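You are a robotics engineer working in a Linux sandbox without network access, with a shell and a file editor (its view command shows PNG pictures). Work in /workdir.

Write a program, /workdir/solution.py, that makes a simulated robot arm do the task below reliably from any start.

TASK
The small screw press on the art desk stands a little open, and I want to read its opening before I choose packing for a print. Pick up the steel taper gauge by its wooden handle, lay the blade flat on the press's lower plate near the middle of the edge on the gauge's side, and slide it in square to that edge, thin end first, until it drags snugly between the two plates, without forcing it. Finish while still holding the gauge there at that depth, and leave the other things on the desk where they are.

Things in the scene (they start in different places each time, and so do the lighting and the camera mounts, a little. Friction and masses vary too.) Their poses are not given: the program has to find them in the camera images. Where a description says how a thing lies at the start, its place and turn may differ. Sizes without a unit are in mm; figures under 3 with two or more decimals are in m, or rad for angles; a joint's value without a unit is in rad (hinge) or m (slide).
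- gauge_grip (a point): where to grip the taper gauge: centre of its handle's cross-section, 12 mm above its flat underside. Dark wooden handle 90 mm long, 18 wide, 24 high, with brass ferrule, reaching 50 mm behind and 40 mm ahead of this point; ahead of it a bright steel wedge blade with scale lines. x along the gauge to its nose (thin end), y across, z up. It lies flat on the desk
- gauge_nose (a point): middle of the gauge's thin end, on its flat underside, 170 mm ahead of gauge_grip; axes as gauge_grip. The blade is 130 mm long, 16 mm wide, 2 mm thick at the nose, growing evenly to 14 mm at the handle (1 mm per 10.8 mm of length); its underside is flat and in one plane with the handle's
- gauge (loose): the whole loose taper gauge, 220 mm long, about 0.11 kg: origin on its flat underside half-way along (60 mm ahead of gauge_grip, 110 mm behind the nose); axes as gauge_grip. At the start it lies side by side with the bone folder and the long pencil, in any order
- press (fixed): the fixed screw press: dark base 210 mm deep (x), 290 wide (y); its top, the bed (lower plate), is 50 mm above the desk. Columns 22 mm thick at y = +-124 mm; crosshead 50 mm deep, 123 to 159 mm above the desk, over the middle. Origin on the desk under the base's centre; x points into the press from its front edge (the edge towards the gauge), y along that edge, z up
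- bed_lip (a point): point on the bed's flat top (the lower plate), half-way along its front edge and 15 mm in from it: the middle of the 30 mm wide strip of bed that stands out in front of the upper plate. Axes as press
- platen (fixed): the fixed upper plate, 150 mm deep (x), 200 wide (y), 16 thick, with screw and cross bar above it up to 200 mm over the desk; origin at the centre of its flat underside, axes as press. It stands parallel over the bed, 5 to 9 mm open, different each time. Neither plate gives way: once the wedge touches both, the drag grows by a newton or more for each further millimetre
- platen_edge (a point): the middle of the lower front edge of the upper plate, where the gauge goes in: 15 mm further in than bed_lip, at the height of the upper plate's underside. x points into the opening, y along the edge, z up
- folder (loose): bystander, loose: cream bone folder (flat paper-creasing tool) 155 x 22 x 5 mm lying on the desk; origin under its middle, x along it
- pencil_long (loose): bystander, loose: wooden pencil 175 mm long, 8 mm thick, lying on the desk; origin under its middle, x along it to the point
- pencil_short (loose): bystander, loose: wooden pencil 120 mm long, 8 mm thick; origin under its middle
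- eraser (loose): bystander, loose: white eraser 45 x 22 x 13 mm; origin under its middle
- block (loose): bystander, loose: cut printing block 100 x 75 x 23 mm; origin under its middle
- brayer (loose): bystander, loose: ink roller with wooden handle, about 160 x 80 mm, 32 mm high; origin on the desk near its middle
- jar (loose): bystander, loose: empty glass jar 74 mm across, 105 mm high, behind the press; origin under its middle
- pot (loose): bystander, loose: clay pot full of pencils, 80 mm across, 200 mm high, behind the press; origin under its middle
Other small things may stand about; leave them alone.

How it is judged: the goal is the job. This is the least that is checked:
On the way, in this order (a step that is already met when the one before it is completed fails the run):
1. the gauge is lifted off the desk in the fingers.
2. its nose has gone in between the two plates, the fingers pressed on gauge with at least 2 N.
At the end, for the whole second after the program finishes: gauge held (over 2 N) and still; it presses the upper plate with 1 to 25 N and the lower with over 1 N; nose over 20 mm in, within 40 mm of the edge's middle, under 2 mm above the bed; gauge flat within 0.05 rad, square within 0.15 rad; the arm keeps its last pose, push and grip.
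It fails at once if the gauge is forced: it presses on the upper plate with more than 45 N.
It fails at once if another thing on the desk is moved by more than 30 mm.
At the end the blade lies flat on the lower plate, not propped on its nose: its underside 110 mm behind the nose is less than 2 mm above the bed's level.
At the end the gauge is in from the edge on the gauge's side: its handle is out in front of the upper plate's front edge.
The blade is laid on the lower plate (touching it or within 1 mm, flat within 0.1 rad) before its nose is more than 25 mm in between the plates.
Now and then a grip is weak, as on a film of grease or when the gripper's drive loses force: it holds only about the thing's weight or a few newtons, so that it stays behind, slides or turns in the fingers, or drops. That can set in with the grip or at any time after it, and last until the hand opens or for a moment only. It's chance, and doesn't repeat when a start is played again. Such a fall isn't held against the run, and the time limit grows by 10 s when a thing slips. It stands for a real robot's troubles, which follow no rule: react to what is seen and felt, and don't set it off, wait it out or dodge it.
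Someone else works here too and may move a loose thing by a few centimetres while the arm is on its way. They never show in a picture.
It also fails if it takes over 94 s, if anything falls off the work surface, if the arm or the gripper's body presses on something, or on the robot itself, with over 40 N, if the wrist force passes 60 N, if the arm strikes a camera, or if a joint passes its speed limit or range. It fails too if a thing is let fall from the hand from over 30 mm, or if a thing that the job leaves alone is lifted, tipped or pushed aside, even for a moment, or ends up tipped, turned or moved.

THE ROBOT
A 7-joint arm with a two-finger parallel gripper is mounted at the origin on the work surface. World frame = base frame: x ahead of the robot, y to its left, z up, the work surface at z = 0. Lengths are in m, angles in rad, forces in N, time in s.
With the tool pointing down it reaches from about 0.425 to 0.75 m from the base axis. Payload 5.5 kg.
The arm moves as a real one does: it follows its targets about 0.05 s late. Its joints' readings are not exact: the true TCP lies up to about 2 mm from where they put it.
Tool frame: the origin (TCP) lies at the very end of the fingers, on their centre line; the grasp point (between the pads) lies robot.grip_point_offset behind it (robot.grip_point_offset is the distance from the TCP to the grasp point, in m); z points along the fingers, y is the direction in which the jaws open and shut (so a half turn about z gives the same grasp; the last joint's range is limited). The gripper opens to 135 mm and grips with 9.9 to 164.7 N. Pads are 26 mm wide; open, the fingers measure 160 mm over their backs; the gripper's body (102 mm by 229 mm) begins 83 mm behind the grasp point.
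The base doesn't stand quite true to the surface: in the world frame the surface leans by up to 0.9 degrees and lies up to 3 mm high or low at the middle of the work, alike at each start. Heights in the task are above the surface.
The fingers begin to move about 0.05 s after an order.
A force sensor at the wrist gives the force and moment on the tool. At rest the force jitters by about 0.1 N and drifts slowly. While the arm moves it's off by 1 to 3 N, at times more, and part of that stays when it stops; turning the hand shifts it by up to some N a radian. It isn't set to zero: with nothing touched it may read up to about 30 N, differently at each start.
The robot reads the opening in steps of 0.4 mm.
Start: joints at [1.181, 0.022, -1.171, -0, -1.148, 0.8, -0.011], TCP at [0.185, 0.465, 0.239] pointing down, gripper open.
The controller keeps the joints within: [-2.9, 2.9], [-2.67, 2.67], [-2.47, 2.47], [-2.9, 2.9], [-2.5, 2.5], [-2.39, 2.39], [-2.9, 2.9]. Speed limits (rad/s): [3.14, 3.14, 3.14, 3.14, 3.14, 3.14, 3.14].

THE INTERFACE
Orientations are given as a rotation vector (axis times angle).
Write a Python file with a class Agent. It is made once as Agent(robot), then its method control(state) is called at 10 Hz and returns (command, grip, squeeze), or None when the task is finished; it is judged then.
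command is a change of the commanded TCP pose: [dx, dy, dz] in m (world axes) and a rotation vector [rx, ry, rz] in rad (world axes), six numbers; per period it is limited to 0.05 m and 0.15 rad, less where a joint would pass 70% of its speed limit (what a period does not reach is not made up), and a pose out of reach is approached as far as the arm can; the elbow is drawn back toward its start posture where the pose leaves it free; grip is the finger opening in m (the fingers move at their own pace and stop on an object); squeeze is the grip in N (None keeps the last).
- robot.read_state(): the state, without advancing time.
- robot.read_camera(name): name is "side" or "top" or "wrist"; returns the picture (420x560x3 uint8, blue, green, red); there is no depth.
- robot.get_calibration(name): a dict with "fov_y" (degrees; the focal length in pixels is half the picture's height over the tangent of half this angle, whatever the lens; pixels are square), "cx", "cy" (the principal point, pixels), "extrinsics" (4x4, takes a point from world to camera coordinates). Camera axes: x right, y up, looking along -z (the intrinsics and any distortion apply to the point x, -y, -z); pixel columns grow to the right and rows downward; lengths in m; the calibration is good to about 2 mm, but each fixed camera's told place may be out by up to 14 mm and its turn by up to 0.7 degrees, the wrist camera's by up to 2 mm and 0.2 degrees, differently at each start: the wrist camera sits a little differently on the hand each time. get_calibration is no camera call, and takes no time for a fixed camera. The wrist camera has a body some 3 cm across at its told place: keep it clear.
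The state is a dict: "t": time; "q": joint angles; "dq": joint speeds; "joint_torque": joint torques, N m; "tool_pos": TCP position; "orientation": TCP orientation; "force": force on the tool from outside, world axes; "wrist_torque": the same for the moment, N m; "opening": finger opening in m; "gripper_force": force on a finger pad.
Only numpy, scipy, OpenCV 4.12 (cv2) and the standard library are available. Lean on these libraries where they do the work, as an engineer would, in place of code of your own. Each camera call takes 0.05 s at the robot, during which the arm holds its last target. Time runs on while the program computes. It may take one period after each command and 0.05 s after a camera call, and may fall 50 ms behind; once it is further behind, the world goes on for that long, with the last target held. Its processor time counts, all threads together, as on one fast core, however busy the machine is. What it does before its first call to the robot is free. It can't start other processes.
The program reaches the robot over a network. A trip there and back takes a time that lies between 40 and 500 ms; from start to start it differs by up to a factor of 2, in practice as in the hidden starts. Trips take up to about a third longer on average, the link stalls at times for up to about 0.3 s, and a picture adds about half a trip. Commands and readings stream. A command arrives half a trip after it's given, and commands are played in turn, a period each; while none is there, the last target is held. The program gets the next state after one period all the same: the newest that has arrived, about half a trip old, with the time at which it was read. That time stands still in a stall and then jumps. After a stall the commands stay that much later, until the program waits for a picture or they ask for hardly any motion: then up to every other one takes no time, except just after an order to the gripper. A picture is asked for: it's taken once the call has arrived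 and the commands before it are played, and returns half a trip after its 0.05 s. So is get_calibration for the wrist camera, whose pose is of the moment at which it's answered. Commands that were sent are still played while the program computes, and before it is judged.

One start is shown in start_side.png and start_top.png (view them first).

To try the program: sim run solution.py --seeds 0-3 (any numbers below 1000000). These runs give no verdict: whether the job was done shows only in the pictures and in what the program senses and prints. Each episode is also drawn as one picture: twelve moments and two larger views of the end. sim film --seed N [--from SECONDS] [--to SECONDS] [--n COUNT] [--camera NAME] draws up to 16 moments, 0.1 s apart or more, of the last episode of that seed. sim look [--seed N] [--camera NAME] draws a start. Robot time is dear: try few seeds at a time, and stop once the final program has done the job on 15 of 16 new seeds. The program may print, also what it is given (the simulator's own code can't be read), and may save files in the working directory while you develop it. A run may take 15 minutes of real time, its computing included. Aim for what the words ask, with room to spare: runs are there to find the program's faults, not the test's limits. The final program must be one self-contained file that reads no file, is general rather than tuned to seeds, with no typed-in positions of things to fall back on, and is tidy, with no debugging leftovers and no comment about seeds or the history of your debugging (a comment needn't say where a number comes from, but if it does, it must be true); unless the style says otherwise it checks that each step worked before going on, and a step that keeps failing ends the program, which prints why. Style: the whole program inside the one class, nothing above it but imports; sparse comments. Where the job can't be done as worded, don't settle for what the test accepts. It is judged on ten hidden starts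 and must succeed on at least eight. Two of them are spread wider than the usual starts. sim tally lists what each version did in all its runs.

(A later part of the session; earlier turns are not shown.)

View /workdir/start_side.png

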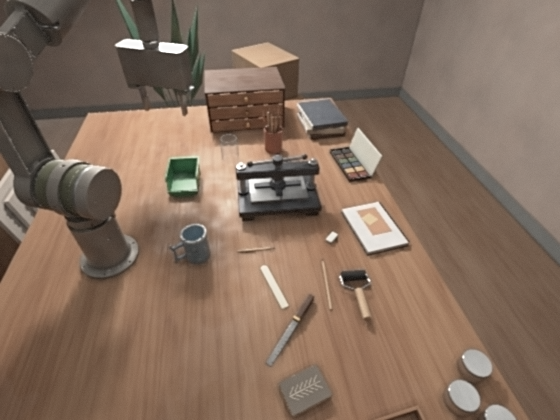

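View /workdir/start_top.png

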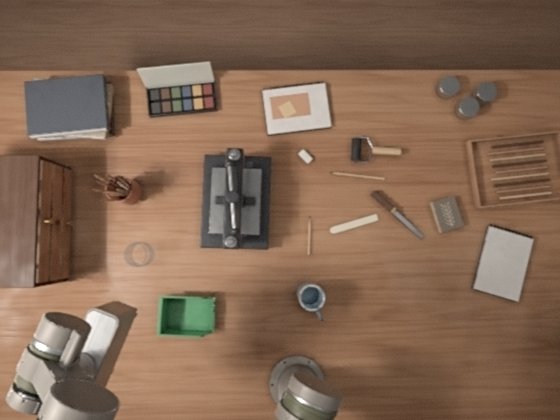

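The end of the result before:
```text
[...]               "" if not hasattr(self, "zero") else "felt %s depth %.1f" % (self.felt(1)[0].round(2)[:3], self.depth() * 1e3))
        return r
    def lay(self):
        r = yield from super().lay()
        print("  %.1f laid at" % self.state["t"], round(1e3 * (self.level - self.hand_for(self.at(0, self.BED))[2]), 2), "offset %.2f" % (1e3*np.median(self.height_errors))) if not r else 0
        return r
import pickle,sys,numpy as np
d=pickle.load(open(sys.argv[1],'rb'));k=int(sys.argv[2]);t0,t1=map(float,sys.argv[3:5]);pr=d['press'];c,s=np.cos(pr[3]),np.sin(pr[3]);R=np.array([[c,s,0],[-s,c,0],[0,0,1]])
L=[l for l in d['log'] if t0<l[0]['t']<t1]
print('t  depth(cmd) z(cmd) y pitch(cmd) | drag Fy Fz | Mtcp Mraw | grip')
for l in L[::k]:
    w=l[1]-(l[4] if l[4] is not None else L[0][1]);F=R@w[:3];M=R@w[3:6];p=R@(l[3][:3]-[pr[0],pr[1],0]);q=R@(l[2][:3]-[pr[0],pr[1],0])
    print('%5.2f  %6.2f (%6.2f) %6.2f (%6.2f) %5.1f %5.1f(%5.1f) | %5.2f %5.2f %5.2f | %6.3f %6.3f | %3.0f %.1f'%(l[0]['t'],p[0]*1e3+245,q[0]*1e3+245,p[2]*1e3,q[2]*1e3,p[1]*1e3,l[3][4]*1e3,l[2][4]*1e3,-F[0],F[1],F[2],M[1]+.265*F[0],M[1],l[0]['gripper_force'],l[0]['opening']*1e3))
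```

```bash
cd /workdir && sim film --seed 107 --from 12.5 --to 18 --n 12 --camera wrist; cat solution.py wrap.txt > dev.py; sim run dev.py --seeds 107 | grep -v " fit " | tee o.txt; P=$(grep -o 'd/run_[0-9]*.pkl' o.txt | tail -1); python3 - $P <<'E'
import pickle,sys,numpy as np
np.set_printoptions(precision=1,suppress=True)
L=pickle.load(open(sys.argv[1],'rb'))['log']
f0=L[0][1][:3]
for l in L:
    d=l[1][:3]-f0
    if np.linalg.norm(d)>6.5: print(round(l[0]['t'],1),d,(l[3][:3]*1e3),round(l[2][2]*1e3,1),round(l[0]['gripper_force']),round(l[0]['opening']*1e3,1))
E
```

```text
picture: /workdir/pics/part_1_107.png
seed 107: ran (52.73 s, 1.07 s of it while the program computed)
  peaks (forces smoothed over 0.04 s; joint_speed as a share of its limit): {'wrist_N': 21.27, 'joint_speed': 0.41}
  printed:
      14.1 seat [-0.  -0.  -0.1] 0 grip 90 
      15.6 seat [-0. -0.  0.] 0 grip 90 
      19.9 seat [-0.  -0.   0.6] 0 grip 90 
      22.1 seat [-0.   0.   0.4] 0 grip 90 
      28.4 laid at -0.1 offset 0.50
      33.8 seat [-0.2  0.  -0.7] 0 grip 13 felt [ 0.17 -0.17 -0.03] depth 25.6
      44.1 seat [-0.2  0.   2. ] 0 grip 13 felt [ 0.51 -0.4  -0.03] depth 45.5
      49.2 seat [-0.2  0.   2.1] 0 grip 13 felt [2.32 1.34 0.45] depth 53.8
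      50.7 seat [-0.3  0.   3.4] 0 grip 13 felt [4.36 2.17 0.99] depth 54.1
    Snug 54 mm in (drag 4.4 N, lift 2.1 N): the press is about 7.0 mm open.
    d/run_22667656.pkl
seed 107 drawn, picture: /workdir/pics/film_44_107.png
1 run
13.3 [ 0.8  0.7 21.6] [ 666.  -251.6    3.8] 6.5 0 28.3
14.3 [ 0.8  0.8 21.6] [ 666.  -251.6    3.8] 12.0 90 17.7
14.3 [ 0.7  0.9 21.6] [ 666.  -251.6    3.8] 17.5 90 17.7
14.4 [ 0.6  0.7 21.6] [ 666.  -251.6    3.8] 20.0 90 17.7
14.6 [ 0.8  0.9 21.5] [ 665.9 -251.6    3.8] 20.0 90 17.7
14.7 [ 0.7  0.8 13. ] [ 666.  -251.6    3.8] 20.0 90 17.7
```

```bash
cd /workdir && python3 - d/run_22667656.pkl <<'E'
import pickle,sys,numpy as np,glob,os
np.set_printoptions(precision=2,suppress=True)
L=pickle.load(open(sys.argv[1],'rb'))['log']
f0=L[0][1]
for l in L:
    if 11.5<l[0]['t']<15.3: print(round(l[0]['t'],1),l[1][:6]-f0[:6],(l[3][:3]*1e3),round(l[2][2]*1e3,1),round(l[0]['gripper_force']),round(l[0]['opening']*1e3,1))
print()
for p in sorted(glob.glob('d/run_*.pkl'),key=os.path.getmtime)[-28:]:
    L=pickle.load(open(p,'rb'))['log']
    i=next((i for i,l in enumerate(L) if l[0]['gripper_force']>60),None)
    if i: print(p,(L[i][3][:3]*1e3),round(L[i][1][2]-L[i-8][1][2],1), round(L[i-4][1][2]-L[i-12][1][2],1))
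E
```

View /workdir/pics/part_1_107.png

```text
11.5 [ 0.58  0.2   0.45  0.02 -0.09  0.04] [ 665.13 -252.25   48.17] 26.0 0 50.1
11.6 [ 0.82  0.23  0.18  0.01 -0.12  0.04] [ 664.87 -252.15   48.11] 20.6 0 48.6
11.7 [ 0.06  0.52  0.38  0.02 -0.06  0.04] [ 665.36 -252.34   47.76] 15.4 0 37.3
11.8 [ 0.58 -0.18  0.86  0.   -0.12  0.04] [ 666.66 -252.84   46.38] 10.9 0 34.3
12.0 [-0.02  0.24  0.26  0.02 -0.09  0.05] [ 666.44 -251.87   40.64] 7.3 0 33.9
12.0 [-0.33  0.56  0.1   0.01 -0.09  0.07] [ 665.7  -251.56   36.39] 4.9 0 33.9
12.1 [-0.24  0.26 -0.32  0.01 -0.09  0.07] [ 665.54 -251.5    35.41] 4.0 0 33.9
12.2 [ 0.33  0.6   0.28  0.01 -0.08  0.03] [ 664.65 -251.14   29.5 ] 4.0 0 33.9
12.4 [ 0.15  0.43  0.55 -0.   -0.1   0.05] [ 664.35 -251.01   17.86] 4.0 0 33.9
12.4 [ 0.41 -0.09  0.13 -0.01 -0.09  0.04] [ 664.91 -251.23   13.89] 4.0 0 33.9
12.6 [ 0.47 -0.07 -0.01  0.   -0.08  0.05] [ 665.21 -251.34    9.43] 4.0 0 33.9
12.7 [ 0.31  0.35  0.02  0.01 -0.09  0.05] [ 665.41 -251.41    6.41] 4.0 0 33.9
12.8 [ 0.6  -0.06  0.03  0.01 -0.09  0.04] [ 665.55 -251.46    4.77] 4.0 0 33.9
12.9 [ 0.75 -0.04  0.06  0.01 -0.08  0.03] [ 665.8  -251.56    4.42] 4.0 0 33.9
13.0 [ 0.54  0.09 -0.15  0.01 -0.08  0.04] [ 665.92 -251.61    4.34] 4.0 0 33.9
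13.1 [ 0.43  0.13  0.33  0.01 -0.09  0.04] [ 666.06 -251.66    4.22] 4.0 0 33.9
13.2 [ 0.52  0.18  0.11  0.01 -0.09  0.05] [ 666.19 -251.71    4.08] 4.0 0 33.9
13.3 [ 0.8   0.74 21.55  0.19 -0.21  0.06] [ 665.95 -251.61    3.81] 6.5 0 28.3
14.3 [ 0.79  0.84 21.64  0.2  -0.21  0.06] [ 665.95 -251.61    3.81] 12.0 90 17.7
14.3 [ 0.7   0.93 21.6   0.19 -0.21  0.07] [ 665.95 -251.62    3.81] 17.5 90 17.7
14.4 [ 0.64  0.74 21.59  0.18 -0.22  0.06] [ 665.95 -251.61    3.81] 20.0 90 17.7
14.6 [ 0.83  0.88 21.5   0.19 -0.21  0.06] [ 665.95 -251.61    3.8 ] 20.0 90 17.7
14.7 [ 0.71  0.8  12.99  0.18 -0.18  0.07] [ 665.96 -251.61    3.83] 20.0 90 17.7
14.8 [ 0.53  0.25 -1.39 -0.02 -0.09  0.05] [ 665.77 -251.56   20.21] 23.4 90 17.7

d/run_22461921.pkl [-2137.38     0.57  3141.45] 2.6 -0.8
d/run_22462775.pkl [ 1427.64     1.05 -3141.28] 1.9 -0.1
d/run_22521723.pkl [ 607.78 -191.71    4.43] 12.2 -0.0
d/run_22523041.pkl [ 485.46 -163.36    4.48] 0.6 -0.8
d/run_22526688.pkl [ 543.48 -192.6     4.46] 1.4 1.4
d/run_22542364.pkl [ 548.05 -188.41    4.47] 0.1 0.0
d/run_22542816.pkl [ 507.34 -156.96    4.48] 2.9 -0.1
d/run_22543021.pkl [ 412.4  -211.6     4.31] 8.4 0.2
d/run_22544449.pkl [ 519.59 -262.74    4.47] 0.2 -0.6
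d/run_22559822.pkl [ 460.75 -268.25    4.49] 5.7 -0.3
d/run_22564433.pkl [ 494.71 -144.56    4.45] 3.5 -0.4
d/run_22568679.pkl [ 514.48 -157.67    4.48] 8.0 -0.5
d/run_22580513.pkl [ 480.08 -293.61    4.47] 5.9 -0.1
d/run_22585242.pkl [ 552.09 -330.28    4.41] 9.8 0.7
d/run_22591181.pkl [ 569.62 -343.57    4.43] 13.5 -0.1
d/run_22599022.pkl [ 524.74 -219.22    4.48] 1.2 -0.8
d/run_22599382.pkl [ 458.87 -272.06    4.48] 8.8 -0.3
d/run_22599841.pkl [ 663.19 -157.63    4.52] -1.2 0.0
d/run_22601641.pkl [ 584.98 -197.11    4.46] 2.3 0.0
d/run_22602555.pkl [ 583.55 -151.98    4.4 ] 7.2 0.0
d/run_22603177.pkl [ 479.53 -144.49    4.45] 7.9 -0.1
d/run_22613552.pkl [ 614.11 -112.02    4.43] 13.7 -0.0
d/run_22614093.pkl [553.15 -82.28   4.48] 10.4 0.3
d/run_22618080.pkl [ 674.86 -150.29    4.44] 12.6 -0.2
d/run_22633982.pkl [ 522.22 -113.34    4.51] -1.2 -0.6
d/run_22634239.pkl [ 325.84 -386.11    4.48] 11.8 1.7
d/run_22638148.pkl [ 635.92 -101.88    4.43] 13.9 -0.3
d/run_22667656.pkl [ 665.95 -251.61    3.81] 21.6 0.2
```

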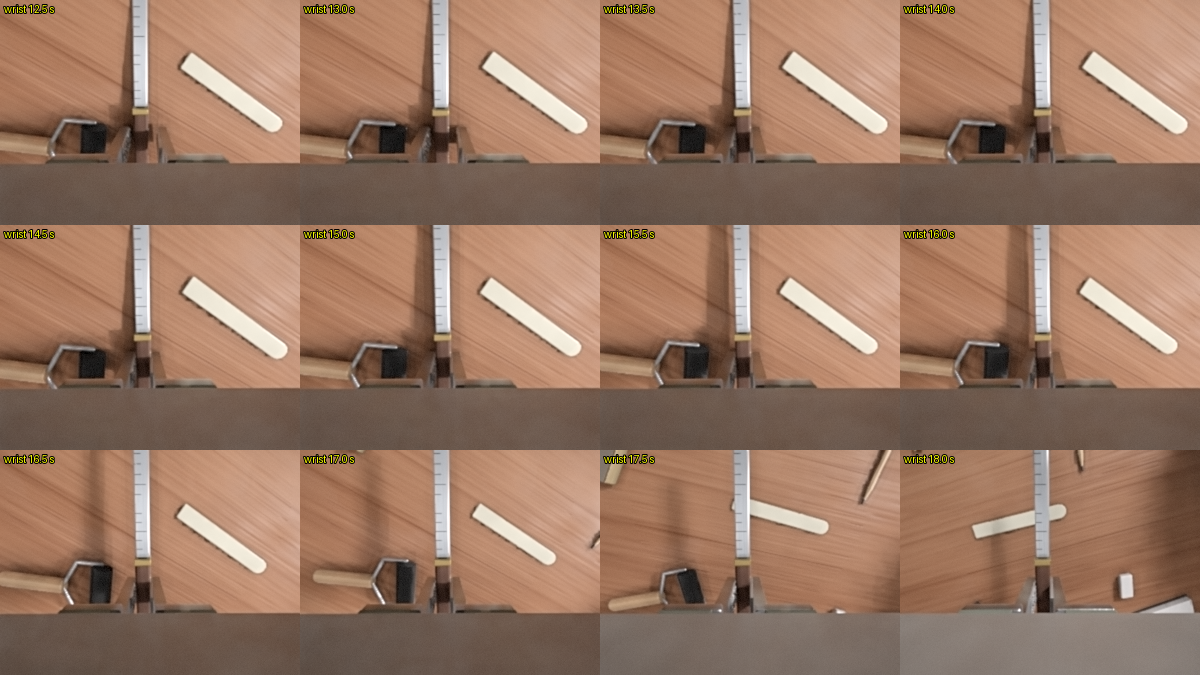

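```bash
cd /workdir && sim run solution.py --seeds 108-111
```

```text
seed 108: ran (50.76 s, 0.98 s of it while the program computed)
  peaks (forces smoothed over 0.04 s; joint_speed as a share of its limit): {'wrist_N': 9.23, 'joint_speed': 0.25}; upsets: ['gauge was moved 27 mm at 6.9 s']
  printed:
    Snug 59 mm in (drag 4.1 N, lift -2.7 N): the press is about 7.4 mm open.
seed 109: ran (49.99 s, 0.92 s of it while the program computed)
  peaks (forces smoothed over 0.04 s; joint_speed as a share of its limit): {'wrist_N': 6.16, 'joint_speed': 0.42}
  printed:
    Snug 41 mm in (drag 4.6 N, lift 1.2 N): the press is about 5.8 mm open.
seed 110: ran (39.84 s, 0.97 s of it while the program computed)
  peaks (forces smoothed over 0.04 s; joint_speed as a share of its limit): {'wrist_N': 12.95, 'joint_speed': 0.25}
  printed:
    Snug 39 mm in (drag 6.3 N, lift 5.1 N): the press is about 5.6 mm open.
seed 111: ran (56.31 s, 1.02 s of it while the program computed)
  peaks (forces smoothed over 0.04 s; joint_speed as a share of its limit): {'wrist_N': 11.31, 'joint_speed': 0.23}
  printed:
    Snug 70 mm in (drag 6.6 N, lift 4.9 N): the press is about 8.5 mm open.
seed 108 drawn, picture: /workdir/pics/film_48_108.png
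seed 109 drawn, picture: /workdir/pics/film_48_109.png
seed 110 drawn, picture: /workdir/pics/film_48_110.png
seed 111 drawn, picture: /workdir/pics/film_48_111.png
4 run
```

View /workdir/pics/film_48_108.png

View /workdir/pics/film_48_109.png

View /workdir/pics/film_48_110.png

View /workdir/pics/film_48_111.png

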